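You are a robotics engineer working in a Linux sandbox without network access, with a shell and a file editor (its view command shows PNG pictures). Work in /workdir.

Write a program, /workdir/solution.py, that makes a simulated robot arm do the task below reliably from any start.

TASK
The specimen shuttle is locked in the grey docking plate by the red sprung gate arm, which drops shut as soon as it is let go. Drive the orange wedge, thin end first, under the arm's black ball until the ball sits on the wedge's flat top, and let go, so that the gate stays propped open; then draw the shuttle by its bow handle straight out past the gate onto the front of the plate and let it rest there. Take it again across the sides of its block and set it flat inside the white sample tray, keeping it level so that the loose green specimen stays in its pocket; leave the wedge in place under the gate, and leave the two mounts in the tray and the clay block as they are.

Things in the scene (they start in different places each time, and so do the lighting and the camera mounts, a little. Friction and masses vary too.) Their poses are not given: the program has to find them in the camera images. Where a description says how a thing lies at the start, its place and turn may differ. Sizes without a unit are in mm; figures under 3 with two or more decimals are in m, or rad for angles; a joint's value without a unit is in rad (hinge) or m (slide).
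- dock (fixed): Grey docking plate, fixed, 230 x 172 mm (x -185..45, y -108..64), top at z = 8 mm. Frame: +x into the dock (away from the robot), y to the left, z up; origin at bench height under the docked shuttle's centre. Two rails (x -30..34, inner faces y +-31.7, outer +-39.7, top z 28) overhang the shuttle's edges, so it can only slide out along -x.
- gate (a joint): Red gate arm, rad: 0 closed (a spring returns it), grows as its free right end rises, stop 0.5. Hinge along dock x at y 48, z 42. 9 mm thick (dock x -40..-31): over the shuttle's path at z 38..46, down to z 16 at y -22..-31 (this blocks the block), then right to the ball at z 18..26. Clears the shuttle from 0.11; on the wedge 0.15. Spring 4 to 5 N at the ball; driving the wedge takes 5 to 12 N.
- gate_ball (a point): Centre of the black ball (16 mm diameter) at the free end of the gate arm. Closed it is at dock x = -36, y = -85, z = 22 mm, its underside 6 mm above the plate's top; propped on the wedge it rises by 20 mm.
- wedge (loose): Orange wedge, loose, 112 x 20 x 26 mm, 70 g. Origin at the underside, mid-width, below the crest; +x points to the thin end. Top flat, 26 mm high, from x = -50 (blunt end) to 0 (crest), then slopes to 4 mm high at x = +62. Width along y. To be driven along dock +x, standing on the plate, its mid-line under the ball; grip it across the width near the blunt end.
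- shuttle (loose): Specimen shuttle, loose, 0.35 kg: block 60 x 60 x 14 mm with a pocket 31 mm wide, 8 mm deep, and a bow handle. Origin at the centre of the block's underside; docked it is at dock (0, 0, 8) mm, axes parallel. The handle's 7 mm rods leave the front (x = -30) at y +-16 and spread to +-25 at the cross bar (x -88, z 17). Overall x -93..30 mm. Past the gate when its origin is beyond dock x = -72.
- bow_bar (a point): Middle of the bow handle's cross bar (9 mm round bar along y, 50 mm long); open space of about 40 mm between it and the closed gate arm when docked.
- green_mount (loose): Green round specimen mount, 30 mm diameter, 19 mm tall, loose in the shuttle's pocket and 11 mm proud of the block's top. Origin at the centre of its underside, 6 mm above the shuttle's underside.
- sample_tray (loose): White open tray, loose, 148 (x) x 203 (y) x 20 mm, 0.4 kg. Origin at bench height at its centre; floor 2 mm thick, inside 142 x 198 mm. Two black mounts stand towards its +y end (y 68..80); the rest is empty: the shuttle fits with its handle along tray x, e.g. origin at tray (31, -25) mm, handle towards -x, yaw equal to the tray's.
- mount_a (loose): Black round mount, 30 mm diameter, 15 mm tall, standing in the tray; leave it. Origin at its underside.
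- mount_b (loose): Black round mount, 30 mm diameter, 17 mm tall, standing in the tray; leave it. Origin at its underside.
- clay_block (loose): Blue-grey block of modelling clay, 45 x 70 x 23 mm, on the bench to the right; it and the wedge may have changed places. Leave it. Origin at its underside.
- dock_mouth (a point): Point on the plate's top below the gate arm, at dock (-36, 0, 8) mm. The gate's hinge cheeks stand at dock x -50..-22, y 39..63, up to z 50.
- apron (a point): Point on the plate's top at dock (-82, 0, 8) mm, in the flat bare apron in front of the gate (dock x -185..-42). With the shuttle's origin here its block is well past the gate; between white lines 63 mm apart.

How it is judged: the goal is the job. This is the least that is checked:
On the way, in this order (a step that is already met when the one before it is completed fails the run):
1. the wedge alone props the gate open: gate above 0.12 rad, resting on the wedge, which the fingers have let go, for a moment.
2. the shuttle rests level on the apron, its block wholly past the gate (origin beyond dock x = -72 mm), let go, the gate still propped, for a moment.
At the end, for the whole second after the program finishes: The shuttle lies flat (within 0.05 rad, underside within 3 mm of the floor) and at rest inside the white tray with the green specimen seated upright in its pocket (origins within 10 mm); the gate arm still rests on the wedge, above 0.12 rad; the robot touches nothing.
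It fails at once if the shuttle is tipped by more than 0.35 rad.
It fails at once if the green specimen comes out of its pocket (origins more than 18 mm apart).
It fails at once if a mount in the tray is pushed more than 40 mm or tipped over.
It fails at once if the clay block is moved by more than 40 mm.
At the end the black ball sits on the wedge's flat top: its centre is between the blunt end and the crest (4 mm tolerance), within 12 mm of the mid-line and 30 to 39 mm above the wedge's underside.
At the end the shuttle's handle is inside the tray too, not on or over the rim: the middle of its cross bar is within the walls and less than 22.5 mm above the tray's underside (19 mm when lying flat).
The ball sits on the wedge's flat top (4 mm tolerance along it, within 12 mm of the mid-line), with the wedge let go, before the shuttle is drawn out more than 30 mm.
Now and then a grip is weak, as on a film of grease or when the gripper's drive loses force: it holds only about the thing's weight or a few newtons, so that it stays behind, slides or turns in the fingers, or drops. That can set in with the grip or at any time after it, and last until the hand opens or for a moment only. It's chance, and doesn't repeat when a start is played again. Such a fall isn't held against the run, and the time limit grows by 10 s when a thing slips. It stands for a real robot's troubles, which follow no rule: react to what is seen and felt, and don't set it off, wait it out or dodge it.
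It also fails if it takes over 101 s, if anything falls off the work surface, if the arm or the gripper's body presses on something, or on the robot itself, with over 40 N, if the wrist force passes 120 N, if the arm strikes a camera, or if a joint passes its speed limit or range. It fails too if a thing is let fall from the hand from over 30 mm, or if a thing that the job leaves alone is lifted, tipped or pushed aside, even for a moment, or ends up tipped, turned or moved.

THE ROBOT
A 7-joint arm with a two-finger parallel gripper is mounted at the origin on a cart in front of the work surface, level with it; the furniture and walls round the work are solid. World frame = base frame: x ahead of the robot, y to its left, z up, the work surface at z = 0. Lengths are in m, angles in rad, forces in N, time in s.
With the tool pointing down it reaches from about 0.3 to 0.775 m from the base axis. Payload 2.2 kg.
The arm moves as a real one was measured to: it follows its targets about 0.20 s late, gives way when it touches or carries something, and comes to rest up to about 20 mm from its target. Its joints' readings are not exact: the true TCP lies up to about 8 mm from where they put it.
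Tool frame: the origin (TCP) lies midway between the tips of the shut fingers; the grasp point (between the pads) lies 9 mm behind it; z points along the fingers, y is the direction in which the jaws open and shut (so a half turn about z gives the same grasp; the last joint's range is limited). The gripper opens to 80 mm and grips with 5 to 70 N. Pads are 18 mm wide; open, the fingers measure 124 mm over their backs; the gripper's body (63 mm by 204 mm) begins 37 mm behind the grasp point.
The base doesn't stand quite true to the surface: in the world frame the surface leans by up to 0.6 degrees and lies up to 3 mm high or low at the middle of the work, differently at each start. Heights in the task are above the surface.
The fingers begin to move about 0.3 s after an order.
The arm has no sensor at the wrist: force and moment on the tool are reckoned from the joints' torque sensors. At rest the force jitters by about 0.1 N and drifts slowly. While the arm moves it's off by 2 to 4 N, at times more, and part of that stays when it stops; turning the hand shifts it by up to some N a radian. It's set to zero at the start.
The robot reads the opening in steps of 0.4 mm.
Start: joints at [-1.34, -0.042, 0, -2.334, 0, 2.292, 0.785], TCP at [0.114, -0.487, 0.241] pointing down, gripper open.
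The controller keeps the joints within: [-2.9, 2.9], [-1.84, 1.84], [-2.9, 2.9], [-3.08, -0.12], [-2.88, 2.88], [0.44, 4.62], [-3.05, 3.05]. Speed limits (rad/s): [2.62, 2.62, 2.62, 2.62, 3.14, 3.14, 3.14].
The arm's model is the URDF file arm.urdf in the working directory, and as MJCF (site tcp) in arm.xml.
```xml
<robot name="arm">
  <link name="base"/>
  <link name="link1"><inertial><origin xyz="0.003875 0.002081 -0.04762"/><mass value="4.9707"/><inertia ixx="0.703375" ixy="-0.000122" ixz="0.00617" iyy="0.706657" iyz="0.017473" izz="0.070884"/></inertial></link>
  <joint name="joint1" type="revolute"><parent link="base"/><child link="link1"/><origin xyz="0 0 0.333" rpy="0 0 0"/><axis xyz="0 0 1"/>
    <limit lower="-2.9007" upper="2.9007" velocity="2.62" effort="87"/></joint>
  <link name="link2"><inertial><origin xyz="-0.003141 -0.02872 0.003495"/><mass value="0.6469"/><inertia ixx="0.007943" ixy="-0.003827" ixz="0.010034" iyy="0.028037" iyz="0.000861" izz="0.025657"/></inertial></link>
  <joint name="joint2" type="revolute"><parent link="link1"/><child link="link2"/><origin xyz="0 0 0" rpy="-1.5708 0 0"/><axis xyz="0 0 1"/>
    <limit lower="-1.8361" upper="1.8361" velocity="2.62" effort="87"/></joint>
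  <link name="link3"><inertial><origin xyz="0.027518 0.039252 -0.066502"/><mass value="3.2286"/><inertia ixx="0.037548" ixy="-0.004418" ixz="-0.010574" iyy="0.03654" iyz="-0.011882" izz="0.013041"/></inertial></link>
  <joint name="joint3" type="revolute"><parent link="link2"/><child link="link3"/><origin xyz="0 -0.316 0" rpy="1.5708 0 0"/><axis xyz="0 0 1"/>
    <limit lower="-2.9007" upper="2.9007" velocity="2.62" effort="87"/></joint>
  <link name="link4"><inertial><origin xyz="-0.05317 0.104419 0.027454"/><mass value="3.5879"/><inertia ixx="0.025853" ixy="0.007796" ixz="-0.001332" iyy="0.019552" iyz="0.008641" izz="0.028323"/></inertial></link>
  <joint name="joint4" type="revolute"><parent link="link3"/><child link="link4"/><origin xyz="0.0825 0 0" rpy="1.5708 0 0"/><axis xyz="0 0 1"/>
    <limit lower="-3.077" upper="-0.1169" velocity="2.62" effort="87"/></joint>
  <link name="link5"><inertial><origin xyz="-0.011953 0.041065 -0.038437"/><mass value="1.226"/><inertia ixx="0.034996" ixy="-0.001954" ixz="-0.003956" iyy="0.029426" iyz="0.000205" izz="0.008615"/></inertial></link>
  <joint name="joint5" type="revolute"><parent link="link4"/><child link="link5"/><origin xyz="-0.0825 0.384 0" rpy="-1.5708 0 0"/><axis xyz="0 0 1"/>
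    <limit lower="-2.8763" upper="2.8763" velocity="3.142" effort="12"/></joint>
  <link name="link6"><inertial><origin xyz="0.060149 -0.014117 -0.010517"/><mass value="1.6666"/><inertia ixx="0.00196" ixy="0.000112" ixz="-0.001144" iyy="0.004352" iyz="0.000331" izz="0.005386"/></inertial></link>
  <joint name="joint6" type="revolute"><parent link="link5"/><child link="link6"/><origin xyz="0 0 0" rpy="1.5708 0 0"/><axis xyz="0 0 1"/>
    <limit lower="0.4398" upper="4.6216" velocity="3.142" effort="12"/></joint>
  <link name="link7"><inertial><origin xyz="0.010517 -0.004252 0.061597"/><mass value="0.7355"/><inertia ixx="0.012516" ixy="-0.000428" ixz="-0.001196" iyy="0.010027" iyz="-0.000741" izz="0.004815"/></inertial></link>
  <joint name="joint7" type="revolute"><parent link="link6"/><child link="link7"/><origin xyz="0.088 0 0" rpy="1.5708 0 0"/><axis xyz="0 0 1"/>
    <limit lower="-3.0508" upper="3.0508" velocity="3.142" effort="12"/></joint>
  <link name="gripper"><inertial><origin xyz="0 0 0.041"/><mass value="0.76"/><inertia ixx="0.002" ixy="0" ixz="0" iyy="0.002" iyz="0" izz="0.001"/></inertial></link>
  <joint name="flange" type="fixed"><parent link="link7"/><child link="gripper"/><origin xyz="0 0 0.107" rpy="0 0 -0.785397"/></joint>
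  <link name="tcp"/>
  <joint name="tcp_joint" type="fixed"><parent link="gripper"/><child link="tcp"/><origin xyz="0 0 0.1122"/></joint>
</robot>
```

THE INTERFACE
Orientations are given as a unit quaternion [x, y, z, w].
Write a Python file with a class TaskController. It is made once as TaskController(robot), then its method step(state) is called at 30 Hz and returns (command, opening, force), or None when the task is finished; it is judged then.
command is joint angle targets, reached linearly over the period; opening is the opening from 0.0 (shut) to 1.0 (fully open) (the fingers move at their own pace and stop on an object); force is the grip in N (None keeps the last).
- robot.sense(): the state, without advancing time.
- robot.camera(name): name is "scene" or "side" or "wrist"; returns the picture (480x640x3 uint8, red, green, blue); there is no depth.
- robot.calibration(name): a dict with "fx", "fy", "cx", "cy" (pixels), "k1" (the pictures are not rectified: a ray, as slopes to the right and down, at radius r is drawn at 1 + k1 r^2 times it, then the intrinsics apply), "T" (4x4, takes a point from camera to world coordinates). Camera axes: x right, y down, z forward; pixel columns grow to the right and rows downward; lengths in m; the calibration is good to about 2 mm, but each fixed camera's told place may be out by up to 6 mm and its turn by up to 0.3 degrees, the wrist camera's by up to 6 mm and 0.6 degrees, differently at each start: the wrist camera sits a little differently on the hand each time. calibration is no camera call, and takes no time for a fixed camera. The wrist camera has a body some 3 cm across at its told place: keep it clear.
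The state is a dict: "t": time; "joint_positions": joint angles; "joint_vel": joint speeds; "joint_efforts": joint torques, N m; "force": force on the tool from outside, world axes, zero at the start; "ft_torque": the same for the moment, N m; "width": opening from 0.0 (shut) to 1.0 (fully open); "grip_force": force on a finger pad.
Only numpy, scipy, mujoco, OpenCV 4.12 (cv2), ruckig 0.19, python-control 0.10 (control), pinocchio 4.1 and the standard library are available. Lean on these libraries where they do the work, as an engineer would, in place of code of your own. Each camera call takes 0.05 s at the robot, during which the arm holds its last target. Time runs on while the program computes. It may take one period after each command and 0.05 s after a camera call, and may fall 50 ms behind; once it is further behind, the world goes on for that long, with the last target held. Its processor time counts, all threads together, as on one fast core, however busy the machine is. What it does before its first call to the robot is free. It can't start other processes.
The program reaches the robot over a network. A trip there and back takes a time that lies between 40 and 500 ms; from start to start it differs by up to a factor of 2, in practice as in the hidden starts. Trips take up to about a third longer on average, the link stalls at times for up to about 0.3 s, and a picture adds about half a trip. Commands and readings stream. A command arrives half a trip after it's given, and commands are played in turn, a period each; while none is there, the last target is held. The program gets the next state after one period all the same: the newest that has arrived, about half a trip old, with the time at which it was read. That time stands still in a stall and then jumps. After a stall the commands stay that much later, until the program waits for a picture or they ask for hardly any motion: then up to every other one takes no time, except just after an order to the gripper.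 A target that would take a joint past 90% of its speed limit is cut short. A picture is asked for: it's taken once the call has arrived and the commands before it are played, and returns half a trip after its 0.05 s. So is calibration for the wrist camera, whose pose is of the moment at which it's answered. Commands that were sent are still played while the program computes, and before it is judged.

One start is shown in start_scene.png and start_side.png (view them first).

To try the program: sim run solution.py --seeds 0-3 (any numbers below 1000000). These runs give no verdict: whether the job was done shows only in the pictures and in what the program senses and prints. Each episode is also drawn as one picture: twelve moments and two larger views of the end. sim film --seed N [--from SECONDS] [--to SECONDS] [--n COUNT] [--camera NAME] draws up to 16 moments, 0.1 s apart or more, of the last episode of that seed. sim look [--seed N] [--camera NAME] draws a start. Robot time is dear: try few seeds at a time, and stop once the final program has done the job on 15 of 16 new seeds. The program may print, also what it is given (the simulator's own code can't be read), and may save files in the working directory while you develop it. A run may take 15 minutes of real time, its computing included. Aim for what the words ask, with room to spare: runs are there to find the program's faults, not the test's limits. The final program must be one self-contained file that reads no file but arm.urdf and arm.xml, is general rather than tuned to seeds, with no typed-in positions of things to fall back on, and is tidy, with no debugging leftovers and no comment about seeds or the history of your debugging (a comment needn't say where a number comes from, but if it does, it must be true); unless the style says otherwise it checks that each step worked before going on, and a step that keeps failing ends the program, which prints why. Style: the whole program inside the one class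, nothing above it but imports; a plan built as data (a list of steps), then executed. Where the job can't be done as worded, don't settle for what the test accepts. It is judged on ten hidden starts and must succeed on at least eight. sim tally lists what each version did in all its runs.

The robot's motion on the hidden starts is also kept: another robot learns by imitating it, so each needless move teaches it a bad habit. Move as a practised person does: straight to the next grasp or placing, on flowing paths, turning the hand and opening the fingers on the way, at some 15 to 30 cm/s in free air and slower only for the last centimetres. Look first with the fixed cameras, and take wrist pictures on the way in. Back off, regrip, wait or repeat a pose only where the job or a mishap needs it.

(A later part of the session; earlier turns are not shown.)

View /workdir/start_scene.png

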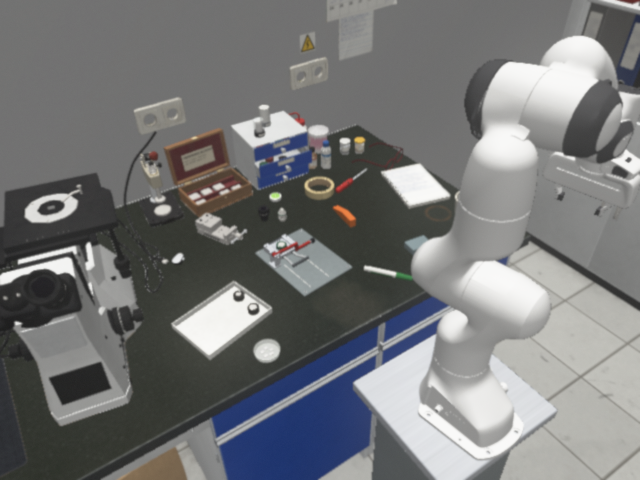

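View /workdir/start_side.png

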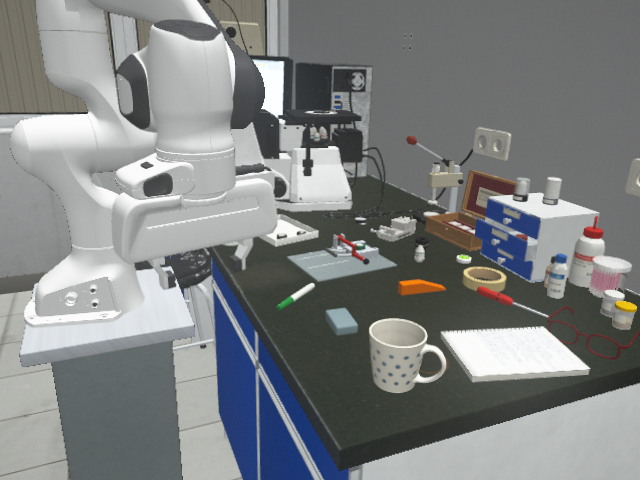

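```bash
cd /workdir; cat > solution.py <<'E'
import itertools
from collections import Counter, deque, namedtuple

import cv2
import mujoco
import numpy as np
import ruckig
from scipy.spatial.transform import Rotation


class TaskController:
    """Props the gate with the wedge, draws the shuttle out and sets it in the tray.

    Poses are 4x4 matrices in the world as the joint readings report it. The hand's
    frame is the tool frame turned z-up: x points to the camera's side of the fingers.
    """

    Step = namedtuple("Step", "name action recover resume")
    Shape = namedtuple("Shape", "points channel sign")  # convex; sign +1: brighter inside
    View = namedtuple("View", "T focal centre k1 channels free")

    class Mishap(Exception):
        """A step did not work; the message says why."""

    DT = 1 / 30
    TRIES = 4
    TIME_LIMIT = 101.0
    MM = 1e-3

    # The arm behaves as a joint spring plus a spring at the flange, with dry friction.
    JOINT_STIFFNESS = np.array([40, 30, 50, 25, 35, 25, 10.0])
    JOINT_DAMPING = np.array([4.4, 7.0, 5.5, 5.9, 3.4, 2.4, 1.4])
    FLANGE_STIFFNESS = np.array([400, 400, 400, 15, 15, 15.0])
    FLANGE_DAMPING = np.array([37, 37, 37, 2, 2, 2.0])
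    FRICTION = np.array([0.75, 1.15, 0.6, 0.8, 0.5, 0.6, 0.35])
    TORQUE_BIAS = np.array([0.09, -1.45, 0.0, 0.94, 0.0, 0.32, -0.02])
    FORCE_BIAS = np.array([0, 0, 1.1])
    FLANGE_TO_TCP = 0.1122
    JOINT_LOW = np.array([-2.9, -1.84, -2.9, -3.08, -2.88, 0.44, -3.05]) + 0.02
    JOINT_HIGH = np.array([2.9, 1.84, 2.9, -0.12, 2.88, 4.62, 3.05]) - 0.02
    REACH = (0.3, 0.775)
    STROKE = 0.080

    # Speeds, m/s
    FAST, CARRY, NEAR, SLIDE = 0.30, 0.22, 0.12, 0.07

    # In the dock's frame, m
    PLATE_TOP = 0.008
    BALL = np.array([-0.036, -0.086, 0.042])  # when propped
    DRIVE_START = -0.124  # of the wedge's crest
    DRIVE_END = -0.022
    DRAWN = -0.088  # of the shuttle's origin

    # Where the TCP goes on each thing, m, and the hand's lean there, rad
    WEDGE_GRIP = (-0.040, 0, 0.011, 0, -0.2)
    HANDLE_GRIP = (-0.087, 0, 0.008, 0, 0)
    BLOCK_GRIP = (-0.006, 0, 0.003, 0, 0)
    WEDGE_WIDTH, HANDLE_WIDTH, BLOCK_WIDTH = 0.020, 0.058, 0.060
    WEDGE_OPENING = 0.042
    WEDGE_WEIGHT, SHUTTLE_WEIGHT, DRIVE_FORCE = 0.7, 3.6, 5.0

    # Free places for the shuttle in the tray's frame: x, y, yaw
    TRAY_PLACES = [(0.0315, -0.025, 0), (-0.0315, -0.025, np.pi),
                   (0, 0.006, np.pi / 2), (0, -0.055, -np.pi / 2)]
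    TRAY_FLOOR = 0.002

    def __init__(self, robot):
        cv2.setNumThreads(1)
        self.robot = robot
        self.model = mujoco.MjModel.from_xml_path("arm.xml")
        self.data = mujoco.MjData(self.model)
        self.build_shapes()
        Step = self.Step
        self.plan = [
            Step("survey", self.survey, None, "survey"),
            Step("reach wedge", self.reach_wedge, self.recover_wedge, "reach wedge"),
            Step("grip wedge", self.grip_wedge, self.recover_wedge, "grip wedge"),
            Step("carry wedge", self.carry_wedge, self.recover_wedge, "grip wedge"),
            Step("drive wedge", self.drive_wedge, self.recover_wedge, "grip wedge"),
            Step("leave wedge", self.leave_wedge, self.recover_wedge, "grip wedge"),
            Step("grip handle", self.grip_handle, self.recover_shuttle, "grip handle"),
            Step("draw shuttle", self.draw_shuttle, self.recover_shuttle, "grip handle"),
            Step("grip block", self.grip_block, self.recover_shuttle, "grip block"),
            Step("carry shuttle", self.carry_shuttle, self.recover_shuttle, "grip block"),
            Step("set shuttle down", self.set_shuttle_down, self.recover_shuttle, "grip block"),
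            Step("leave shuttle", self.leave_shuttle, self.recover_shuttle, "grip block"),
        ]
        self.program = self.execute()
        self.state = None
        self.opening, self.grip_force = self.STROKE, 20.0
        self.held_width = None

    # ------------------------------------------------------------------ execution

    def step(self, state):
        if self.state is None:
            self.start_servo(state)
        self.observe(state)
        try:
            next(self.program)
        except StopIteration:
            return None
        return self.servo(), self.opening / self.STROKE, self.grip_force

    def execute(self):
        """Runs the plan; after a mishap, the step's recovery and then the step it names."""
        names = [step.name for step in self.plan]
        failures = Counter()
        index, recovering = 0, False
        while index < len(self.plan):
            step = self.plan[index]
            try:
                if recovering:
                    if step.recover:
                        yield from step.recover()
                    index, recovering = names.index(step.resume), False
                else:
                    yield from step.action()
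                    index += 1
            except self.Mishap as mishap:
                failures[step.name] += 1
                print(f"{self.clock:.1f} s, {step.name}: {mishap}")
                if failures[step.name] >= self.TRIES:
                    print(f"Giving up: '{step.name}' failed {self.TRIES} times.")
                    return
                recovering = True
        print(f"Done at {self.clock:.1f} s.")

    def require(self, condition, why):
        if not condition:
            raise self.Mishap(why)

    # ------------------------------------------------------------------ the steps

    def survey(self):
        """Finds the things with the fixed cameras and the wrist camera's true mount."""
        views, times = [], [self.robot.sense()["t"]]
        for name in ("scene", "side"):
            views.append(self.fixed_view(name))
            times.append(self.robot.sense()["t"])
        self.delay = np.clip(times[2] - times[1], 0.15, 0.8) - 0.02
        self.calibrate_wrist()
        self.dock, self.tray = self.find_dock_and_tray(views[0])
        self.wedge = self.find_wedge(views)
        self.observe(self.robot.sense())
        yield

    def reach_wedge(self):
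        self.opening = self.WEDGE_OPENING
        above = self.raised(self.wedge @ self.pose(*self.WEDGE_GRIP), 0.075)
        yield from self.move((above, self.FAST))
        self.see_wedge(self.wrist_view())
        self.dock[2, 3] = self.tray[2, 3] = self.wedge[2, 3]

    def grip_wedge(self):
        yield from self.approach(self.wedge @ self.pose(*self.WEDGE_GRIP))
        yield from self.grip(self.WEDGE_WIDTH, 50.0)
        self.in_hand = np.linalg.inv(self.hand()) @ self.wedge
        self.in_hand[1, 3] = 0

    def carry_wedge(self):
        """Brings the wedge just above the plate, in line with the ball."""
        start = self.hand_for(self.on_track(self.DRIVE_START, 0.012))
        x, y, _, yaw, _, _ = self.coordinates(np.linalg.inv(self.dock) @ self.wedge)
        tip = np.array([x, y]) + 0.062 * np.array([np.cos(yaw), np.sin(yaw)])
        if abs(yaw) < 0.6 and -0.05 < tip[0] < 0.06 and abs(tip[1] - self.BALL[1]) < 0.02:
            if abs(yaw) < 0.1 and abs(y - self.BALL[1]) < 0.006:
                return  # already under the ball and in line: drive on from here
            back = self.hand() @ self.in_hand @ self.pose(self.DRIVE_START - x)
            legs = [(self.hand_for(back), self.SLIDE), (start, self.NEAR)]
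        else:
            height = self.dock[2, 3] + self.wedge_carry_height(start) + self.WEDGE_GRIP[2]
            legs = [(self.at_height(self.hand(), height), self.NEAR),
                    (self.at_height(start, height), self.CARRY), (start, self.NEAR)]
        self.load = np.array([0, 0, -self.WEDGE_WEIGHT])
        yield from self.move(*legs)
        view = self.wrist_view()
        self.see_in_hand(self.wedge_shapes, view, "wedge")
        held = self.hand() @ self.in_hand
        self.see_dock(self.masked(view, self.wedge_shapes, held), gate_shut=True)

    def drive_wedge(self):
        crest = (np.linalg.inv(self.dock) @ self.hand() @ self.in_hand)[0, 3]
        if crest < self.DRIVE_START + 0.02:
            down = self.on_track(self.DRIVE_START + 0.008, -0.001)
            yield from self.move((self.hand_for(down), self.SLIDE))
        self.in_contact = True
        end = self.hand_for(self.on_track(self.DRIVE_END, -0.001))

        def expect_push():
            tip = (np.linalg.inv(self.dock) @ self.pose(*self.reference) @ self.in_hand)[0, 3] + 0.062
            push = self.DRIVE_FORCE * np.clip((tip - self.BALL[0]) / 0.006, 0, 1)
            self.load = self.dock[:3, :3] @ [-push, 0, 1.0]

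        yield from self.move((end, self.SLIDE), each=expect_push)
        yield from self.settle(0.004, 2.5)
        self.require(np.linalg.norm(self.error) < 0.009, "the wedge will not go in")

    def leave_wedge(self):
        """Lets go, moves over the handle, and checks from there that the gate is propped."""
        yield from self.release(self.WEDGE_OPENING)
        self.shuttle = self.dock @ self.pose(z=self.PLATE_TOP)
        above = self.raised(self.shuttle @ self.pose(*self.HANDLE_GRIP), 0.045)
        clear = self.at_height(self.hand(), above[2, 3])

        def open_when_clear():
            if self.reference[2] > above[2, 3] - 0.02:
                self.opening = self.STROKE

        yield from self.move((clear, self.NEAR), (above, self.CARRY), each=open_when_clear)
        view = self.wrist_view()
        self.see_dock(view, gate_shut=False)
        self.see_wedge(view)
        ball = (np.linalg.inv(self.wedge) @ self.dock @ [*self.BALL, 1])[:3]
        self.require(-0.045 < ball[0] < -0.003 and abs(ball[1]) < 0.008 and abs(ball[2] - 0.034) < 0.005,
                     f"the ball is not on the wedge's flat top: {np.round(ball / self.MM)} mm")
        self.shuttle = self.dock @ self.pose(z=self.PLATE_TOP)
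        self.see_shuttle_on_plate(view, 0.004)

    def grip_handle(self):
        """Takes the bow handle by the two ends of its cross bar."""
        yield from self.approach(self.shuttle @ self.pose(*self.HANDLE_GRIP))
        yield from self.grip(self.HANDLE_WIDTH, 30.0)
        self.in_hand = np.linalg.inv(self.hand()) @ self.shuttle

    def draw_shuttle(self):
        out = self.dock @ self.pose(self.DRAWN, 0, self.PLATE_TOP)
        self.load = self.dock[:3, :3] @ [1.0, 0, 0]
        yield from self.move((self.hand_for(out), self.SLIDE))
        yield from self.settle(0.004, 2.0)
        yield from self.release(self.STROKE)
        self.see_shuttle_on_plate(self.wrist_view(), 0.012)
        x = (np.linalg.inv(self.dock) @ self.shuttle)[0, 3]
        self.require(x < -0.079, f"the shuttle only came out to x = {x / self.MM:.0f} mm")

    def grip_block(self):
        yield from self.approach(self.shuttle @ self.pose(*self.BLOCK_GRIP))
        yield from self.grip(self.BLOCK_WIDTH, 60.0)
        self.in_hand = np.linalg.inv(self.hand()) @ self.shuttle
        self.in_hand[1, 3] = 0

    def carry_shuttle(self):
        """Carries the shuttle low, round the gate's hinge, to above its place in the tray."""
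        places = [self.pose(x, y, self.TRAY_FLOOR, yaw) for x, y, yaw in self.TRAY_PLACES]
        self.place = max(places, key=lambda p: (self.tray @ p)[:3, 0] @ self.shuttle[:3, 0])
        above = self.hand_for(self.raised(self.tray @ self.place, 0.033))
        height = max(above[2, 3], self.hand()[2, 3] + 0.02)
        lifted = self.at_height(self.hand(), height)
        legs = [(lifted, self.NEAR)]
        here, there = (np.linalg.inv(self.dock) @ T for T in (lifted, above))
        if here[1, 3] < 0.09 and there[0, 3] > here[0, 3] - 0.05:
            here[1, 3] = min(0.13, there[1, 3])
            legs.append((self.dock @ here, self.CARRY))
        legs.append((above, self.CARRY))
        self.load = np.array([0, 0, -self.SHUTTLE_WEIGHT])
        yield from self.move(*legs)
        view = self.wrist_view()
        self.see_in_hand(self.shuttle_shapes, view, "shuttle")
        self.see_tray(self.masked(view, self.shuttle_shapes, self.hand() @ self.in_hand))

    def set_shuttle_down(self):
        down = self.tray @ self.place
        yield from self.move((self.hand_for(self.raised(down, 0.024)), self.NEAR),
                             (self.hand_for(down), self.SLIDE))
        self.load, self.in_contact = np.zeros(3), True
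        yield from self.wait(self.delay)
        yield from self.settle(0.004, 0.6)
        self.require(self.error[2] > -0.006, "the shuttle stopped above the tray's floor")

    def leave_shuttle(self):
        yield from self.release(self.STROKE)
        yield from self.move((self.raised(self.hand(), 0.07), self.CARRY))
        view = self.wrist_view()
        self.see_shuttle(view, 0.012)
        self.see_tray(self.masked(view, self.shuttle_shapes, self.shuttle))
        inside = np.linalg.inv(self.tray) @ self.shuttle
        bar = inside @ [-0.088, 0, 0.017, 1]
        self.require(inside[2, 2] > np.cos(0.07) and inside[2, 3] < 0.007
                     and all(abs(p[0]) < 0.071 and abs(p[1]) < 0.099 for p in (bar, inside[:, 3])),
                     "the shuttle does not lie flat inside the tray")

    # ------------------------------------------------------------------ recovery

    def recover_wedge(self):
        """Puts down whatever is still held, and looks for the wedge from above."""
        if self.held_width:
            self.wedge = yield from self.put_down(self.WEDGE_OPENING)
        self.opening = self.WEDGE_OPENING
        yield from self.look_down_on(self.wedge @ self.pose(*self.WEDGE_GRIP))
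        view = self.wrist_view()
        try:
            self.see_wedge(view)
        except self.Mishap:
            self.wedge = self.find_wedge([self.fixed_view("scene"), self.fixed_view("side")])
            yield from self.look_down_on(self.wedge @ self.pose(*self.WEDGE_GRIP))
            self.see_wedge(self.wrist_view())

    def recover_shuttle(self):
        """Puts down whatever is still held, and looks for the shuttle from above."""
        if self.held_width:
            self.shuttle = yield from self.put_down(self.STROKE)
        self.opening = self.STROKE
        yield from self.look_down_on(self.shuttle @ self.pose(-0.045))
        self.see_shuttle(self.wrist_view(), 0.07)

    def put_down(self, opening):
        """Lowers a thing still in the fingers until it is borne; returns about where it is."""
        yield from self.wait(self.delay)
        if self.holding():
            bench = self.hand()[2, 3] - (self.hand() @ self.in_hand)[2, 3] + self.dock[2, 3]
            self.held_width, self.in_contact = None, True
            yield from self.move((self.at_height(self.hand(), bench), self.SLIDE / 2),
                                 until=lambda: self.error[2] < -0.004)
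            self.last_held = self.hand() @ self.in_hand
        where = self.levelled(self.last_held)
        yield from self.release(opening)
        return self.at_height(where, self.dock[2, 3] + self.PLATE_TOP / 2)

    def look_down_on(self, target):
        above = self.at_height(target, self.dock[2, 3] + 0.09)
        yield from self.move((self.at_height(self.hand(), above[2, 3]), self.NEAR), (above, self.CARRY))

    # ------------------------------------------------------------------ hand work

    def on_track(self, crest, height):
        """The wedge's pose in line with the ball, at a height above the plate."""
        return self.dock @ self.pose(crest, self.BALL[1], self.PLATE_TOP + height)

    def hand_for(self, thing):
        """The hand's pose that puts the held thing at this pose."""
        return thing @ np.linalg.inv(self.in_hand)

    def wedge_carry_height(self, goal):
        """Just above the low things, unless the wedge's tip would swing near the gate's top."""
        start, end = self.reference, self.joint_friendly(goal)
        for share in np.linspace(0, 1, 25):
            held = self.pose(*(start + share * (end - start))) @ self.in_hand
            x, y, _, _ = np.linalg.inv(self.dock) @ held @ [0.062, 0, 0, 1]
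            if x > -0.075 and y > -0.065:
                return 0.058
        return 0.037

    def approach(self, grasp):
        """Lines the hand up while it is still high, then goes straight down."""
        drop = self.reference[2] - grasp[2, 3]
        legs = [(grasp, self.NEAR)]
        if drop > 0.02:
            legs.insert(0, (self.raised(grasp, 0.75 * drop), self.CARRY))
        yield from self.move(*legs)
        yield from self.settle(0.002, 1.2)
        self.require(np.linalg.norm(self.error) < 0.006, "the fingers are blocked")

    def grip(self, width, force):
        """Closes on a thing, but no further than a little past its width."""
        self.opening, self.grip_force = width - 0.009, force
        yield from self.wait(self.delay + 1.2, until=lambda: self.state["grip_force"] > 0.6 * force)
        found = self.width()
        self.require(abs(found - width) < 0.004, f"the fingers closed to {found / self.MM:.1f} mm")
        self.held_width = found

    def holding(self):
        return self.width() > self.held_width - 0.004

    def release(self, opening):
        """Takes the strain out of the arm, so that it does not spring away, and opens."""
        self.held_width, self.opening = None, opening
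        self.relax()
        start = self.width()
        yield from self.wait(self.delay + 1.2,
                             until=lambda: self.width() > min(start + 0.004, opening - 0.002))
        self.require(self.width() > min(start + 0.002, opening - 0.003), "the fingers did not open")

    def wait(self, seconds, until=lambda: False):
        for _ in range(round(seconds / self.DT)):
            if until():
                return
            yield
            self.watch_grip()

    def settle(self, tolerance, seconds):
        yield from self.wait(seconds, until=lambda: np.linalg.norm(self.error) < tolerance)

    def watch_grip(self):
        if self.held_width:
            self.require(self.holding(), "it slipped out of the fingers")
            self.last_held = self.hand() @ self.in_hand

    def move(self, *legs, each=lambda: None, until=lambda: False):
        """Runs straight legs (pose, speed), each starting while the one before slows down."""
        origin = point = self.reference.copy()
        timeline, start, end = [], 0.0, 0.0
        for target, speed in legs:
            goal = self.joint_friendly(target)
            profile = self.profile(point, goal, speed)
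            if timeline:
                start = max(start, end - min(0.4, 0.5 * timeline[-1][1].duration, 0.6 * profile.duration))
            timeline.append((start, profile, goal - point))
            point, end = goal, max(end, start + profile.duration)
        time, rate, mishap = 0.0, 1.0, None
        while time < end and rate > 0:
            time += rate * self.DT
            self.reference = origin + sum(
                change * profile.at_time(np.clip(time - begin, 0, profile.duration))[0][0]
                for begin, profile, change in timeline)
            each()
            yield
            try:
                self.watch_grip()
                self.require(np.linalg.norm(self.error) < 0.035, "the arm is held back")
            except self.Mishap as found:
                mishap = mishap or found
            if mishap or rate < 1 or until():
                rate -= self.DT / 0.25  # brake along the path
        if mishap:
            raise mishap

    @staticmethod
    def profile(start, goal, speed):
        """Jerk-limited progress from 0 to 1 along a leg."""
        length = max(np.linalg.norm(goal[:3] - start[:3]), 1e-4)
        swing = np.arctan2(goal[1], goal[0]) - np.arctan2(start[1], start[0])
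        turn = max(abs(goal[3] - start[3] - swing), 2 * np.abs(goal[4:] - start[4:]).max(), 1e-4)
        limits = np.minimum(np.array([speed, 0.7, 3.5]) / length, np.array([1.6, 3.0, 12.0]) / turn)
        request, result = ruckig.InputParameter(1), ruckig.Trajectory(1)
        request.current_position, request.target_position = [0.0], [1.0]
        request.max_velocity, request.max_acceleration, request.max_jerk = ([v] for v in limits)
        ruckig.Ruckig(1).calculate(request, result)
        return result

    def joint_friendly(self, T):
        """A hand pose's coordinates, with the yaw wound so that the last joint is in range."""
        x = self.coordinates(T)
        middle = np.arctan2(x[1], x[0]) + np.pi / 4
        if abs(self.wrap(x[3] - self.reference[3])) < 0.4:
            middle = self.reference[3]
        x[3] = middle + self.wrap(x[3] - middle)
        return x

    # ------------------------------------------------------------------ servo

    def start_servo(self, state):
        self.q_ref = np.array(state["joint_positions"])
        self.reference = self.coordinates(self.kinematics(self.q_ref)[0])
        self.v_ref, self.slip, self.trim, self.q_error = np.zeros((4, 7))
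        self.load, self.load_felt, self.error = np.zeros((3, 3))
        self.in_contact = False
        self.clock, self.delay = state["t"], 0.3
        self.history = deque([np.r_[self.clock, self.q_ref]], maxlen=45)

    def observe(self, state):
        """Compares the arm with the reference as it was one delay ago, give or take."""
        self.fresh = self.state is None or state["t"] > self.state["t"]
        self.state = state
        self.clock = max(self.clock, state["t"])
        history = np.array(self.history)
        times = state["t"] - self.delay + np.linspace(-0.15, 0.1, 51)
        past = np.array([np.interp(times, history[:, 0], column) for column in history.T[1:]]).T
        errors = past - state["joint_positions"]
        self.q_error = errors[np.argmin((errors ** 2) @ [1, 1, 1, 1, 0.2, 0.2, 0.05])]
        self.error = self.kinematics(state["joint_positions"])[1][:3] @ self.q_error

    def relax(self):
        """Makes the present pose the reference, with no load expected."""
        if self.in_contact:
            self.trim = np.zeros(7)
            self.reference[:3] -= self.error
            self.q_ref = self.inverse_kinematics(self.pose(*self.reference))
            self.history = deque([np.r_[self.clock, self.q_ref]], maxlen=45)
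        self.load, self.in_contact = np.zeros(3), False

    def servo(self):
        """Joint targets that make the soft arm follow the reference: model plus slow trim."""
        q = self.inverse_kinematics(self.pose(*self.reference))
        v = (q - self.q_ref) / self.DT
        self.data.qpos[:], self.data.qvel[:] = q, 0
        self.data.qacc[:] = 0
        mujoco.mj_inverse(self.model, self.data)
        gravity = self.data.qfrc_inverse.copy()
        self.data.qvel[:], self.data.qacc[:] = v, (v - self.v_ref) / self.DT
        mujoco.mj_inverse(self.model, self.data)
        inertial = self.data.qfrc_inverse - gravity
        self.q_ref, self.v_ref = q, v
        self.history.append(np.r_[self.clock, q])
        self.clock += self.DT

        hand, J = self.kinematics(q)
        flange = J.copy()
        flange[:3] += np.cross(J[3:].T, self.FLANGE_TO_TCP * hand[:3, 2]).T
        stiffness = np.diag(self.JOINT_STIFFNESS) + flange.T * self.FLANGE_STIFFNESS @ flange
        damping = np.diag(self.JOINT_DAMPING) + flange.T * self.FLANGE_DAMPING @ flange

        error = self.q_error.copy()
        if self.in_contact:  # the surface decides the height
            error -= np.linalg.pinv(J)[:, 2] * np.clip(self.error[2], -0.003, 0.003)
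        if self.fresh:
            gain = 1.2 / (1 + (np.linalg.norm(v) / 0.6) ** 2)
            self.trim = np.clip(self.trim + gain * self.DT * error, -0.07, 0.07)
        slip = np.where(abs(v) > 0.003, np.sign(v), 0.8 * np.clip(error / 0.002, -1, 1))
        self.slip += np.clip(slip - self.slip, -0.6, 0.6)
        self.load_felt += np.clip(self.load - self.load_felt, -0.8, 0.8)
        torque = (damping @ v + inertial + self.FRICTION * self.slip + self.TORQUE_BIAS
                  + J[:3].T @ (self.FORCE_BIAS - self.load_felt))
        return np.clip(q + np.linalg.solve(stiffness, torque) + self.trim, self.JOINT_LOW, self.JOINT_HIGH)

    def kinematics(self, q):
        """The hand's pose and Jacobian."""
        self.data.qpos[:] = q
        mujoco.mj_kinematics(self.model, self.data)
        mujoco.mj_comPos(self.model, self.data)
        T, J = np.eye(4), np.zeros((6, 7))
        T[:3, :3] = self.data.site_xmat[0].reshape(3, 3) * [1, -1, -1]
        T[:3, 3] = self.data.site_xpos[0]
        mujoco.mj_jacSite(self.model, self.data, J[:3], J[3:], 0)
        return T, J

    def inverse_kinematics(self, goal):
        """Keeps the elbow upright, but swings it to hold the last joint off its stops."""
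        q = self.q_ref.copy()
        for _ in range(4):
            T, J = self.kinematics(q)
            miss = np.r_[goal[:3, 3] - T[:3, 3], Rotation.from_matrix(goal[:3, :3] @ T[:3, :3].T).as_rotvec()]
            excess = q[6] - np.clip(q[6], -2.7, 2.7)
            weight = min(8 * abs(excess), 2.0)
            rows = np.vstack([1000 * J, np.eye(7)[4], weight * np.eye(7)[6]])
            q += np.linalg.lstsq(rows, np.r_[1000 * miss, -q[4], -weight * excess], rcond=None)[0]
        return q

    def hand(self):
        return self.kinematics(self.state["joint_positions"])[0]

    def width(self):
        return self.state["width"] * self.STROKE

    # ------------------------------------------------------------------ poses

    @staticmethod
    def pose(x=0.0, y=0.0, z=0.0, yaw=0.0, pitch=0.0, roll=0.0):
        T = np.eye(4)
        T[:3, :3] = Rotation.from_euler("ZYX", [yaw, pitch, roll]).as_matrix()
        T[:3, 3] = x, y, z
        return T

    @staticmethod
    def coordinates(T):
        return np.r_[T[:3, 3], Rotation.from_matrix(T[:3, :3]).as_euler("ZYX")]

    @staticmethod
    def wrap(angle):
        return (angle + np.pi) % (2 * np.pi) - np.pi

    @staticmethod
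    def at_height(T, z):
        T = T.copy()
        T[2, 3] = z
        return T

    def raised(self, T, by):
        return self.at_height(T, T[2, 3] + by)

    def levelled(self, T):
        return self.pose(*self.coordinates(T)[:4])

    # ------------------------------------------------------------------ shapes

    def box(self, x, y, z):
        """Corners of a box, or of a face or an edge, from ranges in mm."""
        return np.array(list(itertools.product(x, y, z)), float) * self.MM

    def build_shapes(self):
        Shape, box, MM = self.Shape, self.box, self.MM
        angles = np.linspace(0, 2 * np.pi, 24, endpoint=False)
        ring = np.c_[np.cos(angles), np.sin(angles), 0 * angles]
        sphere = np.vstack([ring * np.cos(a) + [0, 0, np.sin(a)] for a in np.linspace(-1.4, 1.4, 11)])
        wedge = np.vstack([box((-50, 0), (-10, 10), (0, 26)), box((62,), (-10, 10), (0, 4))])
        specimen = np.vstack([15 * ring + [0, 0, z] for z in (14, 25)]) * MM
        bar = np.vstack([4.5 * sphere + [-88, y, 17] for y in (-25, 25)]) * MM
        self.wedge_shapes = [Shape(wedge, "orange", 1)]
        self.shuttle_shapes = [Shape(specimen, "green", 1), Shape(bar, "light", -1),
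                               Shape(box((-30, 30), (-30, 30), (14,)), "light", 0)]
        self.tray_shapes = [Shape(box((-74, 74), (-101.5, 101.5), (0, 20)), "light", 1)]
        self.plate_shapes = [Shape(box((-185, 45), (-108, 64), (0, 8)), "light", 1)]
        self.dock_shapes = self.plate_shapes + [
            Shape(box((-172, -52), (y - 0.8, y + 0.8), (8,)), "light", 1) for y in (-31.5, 31.5)]
        self.ball_shapes = {shut: [Shape((8 * sphere + centre) * MM, "light", -1)]
                            for shut, centre in ((True, (-36, -85, 22)), (False, self.BALL / MM))}

    def pad_shapes(self):
        """The edges of the finger pads that the wrist camera sees, in the hand's frame."""
        shapes = []
        for side in (-1, 1):
            inner, outer = side * (self.width() / self.MM / 2 + np.array([0, 7.6]))
            shapes += [self.Shape(self.box((-8.75, 8.75), (inner, outer), (18.0,)), "light", 0),
                       self.Shape(self.box((8.75,), (inner, outer), (0, 18.0)), "light", 0)]
        return shapes

    def gripper_shapes(self):
        """What the fingers and the gripper's body hide from the wrist camera."""
        parts = [self.box((-20, 20), (-70, 70), (46,))]
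        for side in (-1, 1):
            y = side * (self.width() / self.MM / 2 + np.array([-0.5, 7, 13, 27]))
            parts += [self.box((-9.5, 9.5), y[[0, 2]], (0, 19)),
                      np.vstack([self.box((-10, 10), y[1:3], (18,)), self.box((-12, 12), y[2:], (38, 46))])]
        return [self.Shape(part, None, 0) for part in parts]

    # ------------------------------------------------------------------ pictures

    def make_view(self, picture, calibration, T):
        r, g, b = cv2.split(cv2.GaussianBlur(picture.astype(np.float32), (0, 0), 0.7))
        total = r + g + b
        channels = {"light": np.log(total + 90),
                    "orange": np.clip(np.minimum(2.5 * (r - g), 2 * (g - b)) / (0.5 * r + 60), 0, 1),
                    "green": np.clip(3 * np.minimum(g - r, 2 * (g - b)) / (total + 40), 0, 0.6)}
        c = calibration
        return self.View(T, np.array([c["fx"], c["fy"]]), np.array([c["cx"], c["cy"]]), c["k1"],
                         channels, np.pad(np.ones((474, 634), np.uint8), 3))

    def fixed_view(self, name):
        calibration = self.robot.calibration(name)
        return self.make_view(self.robot.camera(name), calibration, np.array(calibration["T"]))

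    def wrist_view(self, mask=True):
        picture = self.robot.camera("wrist")
        self.observe(self.robot.sense())
        view = self.make_view(picture, self.lens, self.hand() @ self.mount)
        return self.masked(view, self.gripper_shapes(), self.hand()) if mask else view

    def calibrate_wrist(self):
        """Corrects the told mount of the wrist camera by where it sees the finger pads."""
        self.lens = self.robot.calibration("wrist")
        self.mount = np.linalg.inv(self.hand()) @ self.lens["T"]
        view, hand, pads = self.wrist_view(mask=False), self.hand(), self.pad_shapes()
        steps = np.linspace(-0.007, 0.007, 15)
        seen, _ = self.search(pads, hand, view, (steps, steps, steps[::2], [0]), gap=2.0)
        seen, match = self.fit(pads, seen, view, (0.005, 0.005, 0.005, 0.004, 0.004, 0.004), reach=5)
        self.require(match > 0.4, "the finger pads are not seen")
        self.mount = np.linalg.inv(seen) @ view.T

    @staticmethod
    def project(view, T, points):
        to_camera = np.linalg.inv(view.T) @ T
        p = points @ to_camera[:3, :3].T + to_camera[:3, 3]
        slopes = np.clip(p[..., :2] / np.maximum(p[..., 2:], 0.01), -2.5, 2.5)
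        return slopes * (1 + view.k1 * (slopes ** 2).sum(-1, keepdims=True)) * view.focal + view.centre

    def masked(self, view, shapes, T):
        """The view without the pixels that these shapes cover."""
        free = view.free.copy()
        for shape in shapes:
            hull = cv2.convexHull(self.project(view, T, shape.points).astype(np.int32))
            cv2.fillConvexPoly(free, hull, 0)
            cv2.polylines(free, [hull], True, 0, 7)
        return view._replace(free=free)

    @staticmethod
    def sample(image, pixels):
        pixels = pixels.astype(np.float32).reshape(len(pixels), -1, 2)
        return cv2.remap(image, pixels, None, cv2.INTER_LINEAR, borderMode=cv2.BORDER_REPLICATE)

    def outline(self, shape, T, view, spacing):
        """Points along a shape's silhouette, with their outward normals in the picture."""
        pixels = self.project(view, T, shape.points)
        corners = cv2.convexHull(pixels.astype(np.float32), returnPoints=False)[:, 0]
        following = np.roll(corners, -1)
        sides = pixels[following] - pixels[corners]
        lengths = np.linalg.norm(sides, axis=1) + 1e-9
        ends = np.cumsum(lengths)
        along = np.arange(spacing / 2, ends[-1], max(spacing, ends[-1] / 160))
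        side = np.searchsorted(ends, along)
        share = (1 - (ends[side] - along) / lengths[side])[:, None]
        points = (1 - share) * shape.points[corners[side]] + share * shape.points[following[side]]
        return points, sides[side][:, ::-1] * [1, -1] / lengths[side, None]

    def search(self, shapes, T, view, grid, gap=3.0):
        """The pose near T, on a grid of x, y, z and yaw, whose outline has most contrast."""
        shifts = np.stack(np.meshgrid(*grid[:3]), -1).reshape(-1, 3)
        best = (T, -np.inf)
        for yaw in grid[3]:
            turned = T @ self.pose(yaw=yaw)
            local = shifts @ T[:3, :3].T @ turned[:3, :3]
            score, count = np.zeros(len(shifts)), 0
            for shape in shapes:
                points, normals = self.outline(shape, turned, view, 3 * gap)
                pixels = self.project(view, turned, points + local[:, None])
                image = view.channels[shape.channel]
                contrast = self.sample(image, pixels - gap * normals) - self.sample(image, pixels + gap * normals)
                contrast = shape.sign * contrast if shape.sign else abs(contrast)
                score += (np.tanh(contrast / 0.4) * self.sample(view.free, pixels)).sum(1)
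                count += len(points)
            if score.max() / count > best[1]:
                best = (turned @ self.pose(*local[score.argmax()]), score.max() / count)
        return best

    def fit(self, shapes, T, view, sigma, reach=8):
        """Pulls the outline onto the picture's edges, against a prior of spread sigma about T.

        Returns the pose and the share of the visible outline that lies on an edge.
        """
        x, match = np.zeros(6), 0.0
        prior = np.diag(1 / np.square(sigma))
        for radius in (reach, reach, max(reach // 2, 3), 3, 3):
            pose = T @ self.pose(*x)
            offsets = np.arange(-radius - 1, radius + 1.5, 0.5)
            found = []
            for shape in shapes:
                points, normals = self.outline(shape, pose, view, 4.0)
                pixels = self.project(view, pose, points)
                lines = pixels[:, None] + offsets[:, None] * normals[:, None]
                profile = self.sample(view.channels[shape.channel], lines)
                edge = profile[:, :-4] - profile[:, 4:]
                edge = shape.sign * edge if shape.sign else abs(edge)
                peak = np.clip(edge.argmax(1), 1, edge.shape[1] - 2)
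                before, top, after = (edge[np.arange(len(peak)), peak + k] for k in (-1, 0, 1))
                miss = offsets[peak + 2] + 0.25 * np.clip(
                    (after - before) / np.maximum(2 * top - before - after, 1e-6), -2, 2)
                visible = self.sample(view.free, pixels)[:, 0] > 0
                found.append(np.c_[points, normals, miss, top > 0.04][visible])
            found = np.vstack(found)
            if len(found) < 12:
                return pose, 0.0
            points, normals, miss, sharp = found[:, :3], found[:, 3:5], found[:, 5], found[:, 6]
            pixels = self.project(view, pose, points)
            J = np.stack([((self.project(view, T @ self.pose(*(x + 1e-5 * d)), points) - pixels) * normals).sum(1)
                          for d in np.eye(6)], 1) / 1e-5
            change = np.zeros(6)
            for _ in range(4):
                weight = 0.2 * sharp / (1 + ((miss - J @ change) / (0.25 * radius)) ** 2)
                change = np.linalg.solve(J.T * weight @ J + prior, J.T @ (weight * miss) - prior @ x)
            x += change
            match = np.mean(sharp * (abs(miss - J @ change) < 1.5))
        return T @ self.pose(*x), match

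    def locate(self, shapes, T, view, span, turn, sigma):
        """Search, then fit."""
        steps = np.linspace(-span, span, min(2 * round(span / 0.003) + 1, 21))
        yaws = np.linspace(-turn, turn, 2 * round(turn / 0.07) + 1) if turn > 0.035 else [0]
        T, _ = self.search(shapes, T, view, (steps, steps, [0], yaws), gap=4.0 + 40 * span)
        return self.fit(shapes, T, view, sigma, reach=10)

    # ------------------------------------------------------------------ finding things

    def find_dock_and_tray(self, view):
        """Matches both rectangles in a top view of the reachable bench."""
        cell = 0.005
        xs, ys = np.arange(0.15, 0.95, cell), np.arange(-0.75, 0.75, cell)
        ground = np.stack([*np.meshgrid(xs, ys), np.full((len(ys), len(xs)), self.PLATE_TOP)], -1)
        top = self.sample(view.channels["light"], self.project(view, np.eye(4), ground))
        radius = np.linalg.norm(ground[..., :2], axis=-1)
        reachable = (radius > self.REACH[0]) & (radius < self.REACH[1])
        bench = np.percentile(top[reachable], 25)
        bright = (top > bench + 0.45).astype(np.float32)
        u, v = np.meshgrid(*2 * [np.arange(-34, 35) * cell])

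        def best_rectangle(length, width, yaws, allowed):
            best = (-np.inf, None)
            for yaw in yaws:
                beyond = np.maximum(abs(u * np.cos(yaw) + v * np.sin(yaw)) - length / 2,
                                    abs(v * np.cos(yaw) - u * np.sin(yaw)) - width / 2)
                inside, around = beyond < 0, (beyond > 0.005) & (beyond < 0.02)
                score = cv2.filter2D(bright, -1, inside / inside.sum() - around / around.sum()) * allowed
                if score.max() > best[0]:
                    best = (score.max(), self.pose(*ground.reshape(-1, 3)[score.argmax(), :2], 0, yaw))
            self.require(best[0] > 0.55, "the dock or the tray is not seen")
            return best[1]

        def lightness(T, y):
            strip = self.box(np.arange(-55, 56, 3), (y - 8, y, y + 8), (8,))
            return self.sample(view.channels["light"], self.project(view, T, strip)).mean()

        whiteness = cv2.blur(top, (21, 21))
        white = whiteness > whiteness[reachable & (cv2.blur(bright, (25, 25)) > 0.9)].max() - 0.15
        flat = (0.01, 0.01, 1e-4, 0.1, 1e-4, 1e-4)
        tray = best_rectangle(0.155, 0.21, np.arange(0, np.pi, 0.1), reachable & white)
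        tray, _ = self.fit(self.tray_shapes, tray, view, flat, reach=4)
        if lightness(tray, -74) < lightness(tray, 74):  # the black mounts mark the +y end
            tray = tray @ self.pose(yaw=np.pi)
        elsewhere = np.linalg.norm(ground[..., :2] - tray[:2, 3], axis=-1) > 0.14
        plate = best_rectangle(0.23, 0.172, np.arange(-0.7, 0.71, 0.07), reachable & elsewhere)
        dock, _ = self.fit(self.plate_shapes, plate @ self.pose(0.070, 0.022), view, flat, reach=4)
        return dock, tray

    def orange_spot(self, view):
        """Where on the reachable bench the largest orange patch is, or None."""
        mask = (view.channels["orange"] > 0.7).astype(np.uint8) * view.free
        _, _, stats, centres = cv2.connectedComponentsWithStats(mask)
        for label in 1 + np.argsort(-stats[1:, cv2.CC_STAT_AREA]):
            ray = view.T[:3, :3] @ [*((centres[label] - view.centre) / view.focal), 1]
            spot = view.T[:3, 3] + ray * (0.013 - view.T[2, 3]) / ray[2]
            if stats[label, cv2.CC_STAT_AREA] > 20 and self.REACH[0] < np.hypot(*spot[:2]) < self.REACH[1]:
                return spot[:2]
        return None

    def find_wedge(self, views, z=0.0, gap=1.5):
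        """Tries every yaw in each view that shows the wedge; the views vote on the yaw."""
        steps = np.linspace(-0.036, 0.036, 19)
        yaws = np.arange(0, 2 * np.pi, np.pi / 18)
        tried = [[self.search(self.wedge_shapes, self.pose(*spot, z, yaw), view, (steps, steps[5:-5], [0], [0]), gap)
                  for yaw in yaws] + [view]
                 for view in views if (spot := self.orange_spot(view)) is not None]
        self.require(tried, "the wedge is not seen")
        scores = np.array([[score for _, score in row[:-1]] for row in tried])
        choice = (scores ** 2).sum(0).argmax()
        row = tried[scores[:, choice].argmax()]
        return self.fit(self.wedge_shapes, row[choice][0], row[-1], (0.01, 0.01, 1e-4, 0.1, 1e-4, 1e-4), reach=4)[0]

    def see_wedge(self, view):
        sigma = (0.01, 0.01, 0.006, 0.1, 0.02, 0.01)
        pose, match = self.locate(self.wedge_shapes, self.levelled(self.wedge), view, 0.021, 0.14, sigma)
        if match < 0.7:
            guess = self.find_wedge([view], self.wedge[2, 3], gap=5.0)
            pose, match = max((pose, match), self.fit(self.wedge_shapes, guess, view, (*sigma[:4], 0.1, 0.1), 10),
                              key=lambda result: result[1])
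        self.require(match > 0.55, "no upright wedge is seen from the wrist")
        self.wedge = pose

    def see_dock(self, view, gate_shut):
        pose, match = self.locate(self.dock_shapes + self.ball_shapes[gate_shut], self.levelled(self.dock), view,
                                  0.018 if gate_shut else 0.003, 0, (0.01, 0.01, 0.005, 0.05, 0.008, 0.008))
        self.require(match > 0.4, "the dock is not seen from the wrist")
        self.dock = pose

    def see_tray(self, view):
        pose, match = self.locate(self.tray_shapes, self.levelled(self.tray), view, 0.021, 0,
                                  (0.01, 0.01, 0.003, 0.05, 0.008, 0.008))
        self.require(match > 0.4, "the tray is not seen from the wrist")
        self.tray = pose

    def see_shuttle_on_plate(self, view, span):
        x, y, _, yaw, _, _ = self.coordinates(np.linalg.inv(self.dock) @ self.shuttle)
        pose, match = self.locate(self.shuttle_shapes, self.dock @ self.pose(x, y, self.PLATE_TOP, yaw), view,
                                  span, 0, (0.005, 0.005, 0.001, 0.03, 0.003, 0.003))
        self.require(match > 0.3, "the shuttle is not where it should be")
        self.shuttle = pose

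    def see_shuttle(self, view, span):
        pose, match = self.locate(self.shuttle_shapes, self.levelled(self.shuttle), view, span, 7 * span,
                                  (0.01, 0.01, 0.008, 0.1, 0.1, 0.1))
        self.require(match > 0.4, "the shuttle is not seen from the wrist")
        self.shuttle = pose

    def see_in_hand(self, shapes, view, name):
        """Measures how the thing sits between the pads: it can only have slid or pitched."""
        before = self.hand() @ self.in_hand
        pose, match = self.locate(shapes, before, view, 0.003, 0, (0.004, 0.001, 0.002, 0.01, 0.05, 0.005))
        x, _, z, _, pitch, _ = self.coordinates(np.linalg.inv(before) @ pose)
        self.require(match > 0.5 and abs(x) < 0.006 and abs(z) < 0.007 and abs(pitch) < 0.1,
                     f"the {name} has shifted in the fingers")
        self.in_hand = np.linalg.inv(self.hand()) @ pose
E
python - <<'E'
s=open('/workdir/solution.py').read()
s=s.replace("""        self.held_width, self.opening = None, opening
""","""        self.held_width, self.opening = None, opening
""")
s=s.replace("""        self.wedge = self.find_wedge(views)
""","""        self.wedge = self.find_wedge(views)
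""")
s=s.replace("""        yield from self.release(self.WEDGE_OPENING)
        self.shuttle""","""        self.wedge = self.hand() @ self.in_hand
        yield from self.release(self.WEDGE_OPENING)
        self.shuttle""")
s=s.replace("""        yield from self.release(self.STROKE)
        self.see_shuttle_on""","""        yield from self.release(self.STROKE)
        self.shuttle = self.hand() @ self.in_hand
        self.see_shuttle_on""")
s=s.replace("""        yield from self.release(self.STROKE)
        yield from self.move((self.raised""","""        self.shuttle = self.hand() @ self.in_hand
        yield from self.release(self.STROKE)
        yield from self.move((self.raised""")
open('/workdir/solution.py','w').write(s)
E
cat > off.py <<'E'
import pickle,glob,cv2,numpy as np,time
from solution import TaskController as C
np.set_printoptions(precision=4,suppress=True,linewidth=160)
class R:
    def __init__(s,d,st): s.d=d;s.st=st
    def sense(s): return s.st
    def camera(s,n): return s.d[n][0]
    def calibration(s,n): return s.d[n][1]
def make(d,st):
    c=C(R(d,st));c.start_servo(st);c.observe(st);return c
def draw(c,im,view,items,k=1):
    im=cv2.resize(im,None,fx=k,fy=k,interpolation=cv2.INTER_CUBIC)
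    for shapes,T in items:
        for s in shapes:
            p,_=c.outline(s,T,view,4/k**.5)
            for u in c.project(view,T,p):
                ok=c.sample(view.free,u[None])[0,0]
                cv2.circle(im,tuple(np.round((u+.5)*k-.5).astype(int).tolist()),1 if k>1 else 0,(255,0,255) if ok else (0,0,255),-1)
    return im
def sheet(o,n,f='m.png'):
    o=list(o)
    while len(o)%n:o.append(o[0]*0)
    cv2.imwrite(f,np.vstack([np.hstack(o[i:i+n]) for i in range(0,len(o),n)])[...,::-1])
E
cat > t1.py <<'E'
from off import *
o=[];o2=[];M=[]
for f in sorted(glob.glob('data/f*')):
    d=pickle.load(open(f,'rb'));c=make(d,d['st'])
    V=[c.fixed_view(n) for n in('scene','side')]
    t=time.time();dock,tray=c.find_dock_and_tray(V[0]);t1=time.time();w=c.find_wedge(V);t2=time.time()
    c.calibrate_wrist();t3=time.time()
    told=np.linalg.inv(c.hand())@c.lens['T'];e=c.coordinates(c.mount@np.linalg.inv(told));e[:3]=c.mount[:3,3]-told[:3,3];M.append(e)
    print(*[c.coordinates(T)[[0,1,3]] for T in(dock,tray,w)],e*1e3,np.round([t1-t,t2-t1,t3-t2],2))
    it=[(c.plate_shapes,dock),(c.tray_shapes,tray),(c.wedge_shapes,w),([c.Shape(c.box((-40,40),(70,75),(15,)),0,0)],tray)]
    o.append(np.vstack([draw(c,d['scene'][0],V[0],it,2)[340:720,300:940],draw(c,d['side'][0],V[1],it,2)[420:700,400:1040]]))
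    v=c.wrist_view(False);o2.append(draw(c,d['wrist'][0],v,[(c.pad_shapes(),c.hand())],2)[600:,:960])
print(np.mean(M,0)*1e3)
sheet(o,3);sheet(o2,2,'m2.png')
E
python t1.py
```

```text
[ 0.6595 -0.0254  0.1043] [0.5929 0.2738 0.2905] [ 0.5245 -0.2493 -1.419 ] [ 2.1191 -2.9619 -2.8529 -2.6949 -0.0239 -2.6421] [0.16 0.04 0.03]
[0.6328 0.0149 0.013 ] [ 0.5129  0.3477 -1.0136] [ 0.4817 -0.2479  2.6055] [-0.7766  1.345  -4.3328 -2.3016 -0.0273 -2.2821] [0.16 0.05 0.03]
[ 0.6698  0.0334 -0.1045] [ 0.5691  0.2629 -0.0579] [ 0.6687 -0.1948  0.2976] [ 4.3765  1.6651 -1.189   3.0023 -0.1473  2.4031] [0.16 0.05 0.04]
[ 0.6604 -0.0648 -0.125 ] [0.6128 0.2011 2.7796] [ 0.558  -0.2171 -0.3368] [ 2.7739  3.145  -3.9502 -4.3239  0.6806 -4.3152] [0.16 0.04 0.03]
[ 0.6602 -0.0228 -0.0245] [0.5463 0.2938 0.7721] [ 0.5182 -0.2011  2.4317] [-0.3427  2.9225 -6.1099 -2.9535  0.0172 -2.977 ] [0.16 0.05 0.03]
[ 0.6149  0.0448 -0.051 ] [0.527  0.2293 1.5187] [ 0.5148 -0.2012 -0.3887] [-4.0907  2.4237  0.9914  2.1717 -0.244   1.5762] [0.16 0.05 0.03]
[ 0.668  -0.0213 -0.0976] [0.5261 0.2426 2.9392] [ 0.4135 -0.3451 -2.0697] [-1.0607  1.0635  2.8768 -3.4136 -0.069  -2.7035] [0.16 0.03 0.04]
[ 0.6324  0.0415 -0.0739] [0.5236 0.3006 0.603 ] [ 0.5225 -0.2855  2.2786] [-0.2244 -0.7496 -3.006  -2.9763 -0.1729 -2.7753] [0.16 0.05 0.03]
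[0.5662 0.0455 0.0646] [0.497  0.2557 0.1311] [ 0.4905 -0.1823 -2.252 ] [ 1.2292 -1.2609 -3.0394  3.6703 -0.2057  3.1923] [0.16 0.05 0.03]
[0.5995 0.0279 0.0703] [0.6136 0.2365 1.4896] [ 0.6311 -0.253  -1.1588] [ 0.2151  3.2965 -3.3968  0.3412  0.3371  0.0439] [0.15 0.04 0.03]
[ 0.6585 -0.0182 -0.0887] [0.5466 0.2439 0.458 ] [ 0.5273 -0.2598  1.2462] [ 3.5581 -2.5978  0.8186 -3.1451  0.2961 -2.9439] [0.17 0.03 0.04]
[ 0.6866 -0.1253 -0.1141] [0.5427 0.2361 3.073 ] [ 0.4207 -0.2975  2.8033] [ 4.7776  2.2787  0.16    2.7412 -0.1148  2.4908] [0.16 0.03 0.03]
[ 1.0462  0.8808 -1.9192 -0.8235  0.0272 -0.9111]
```

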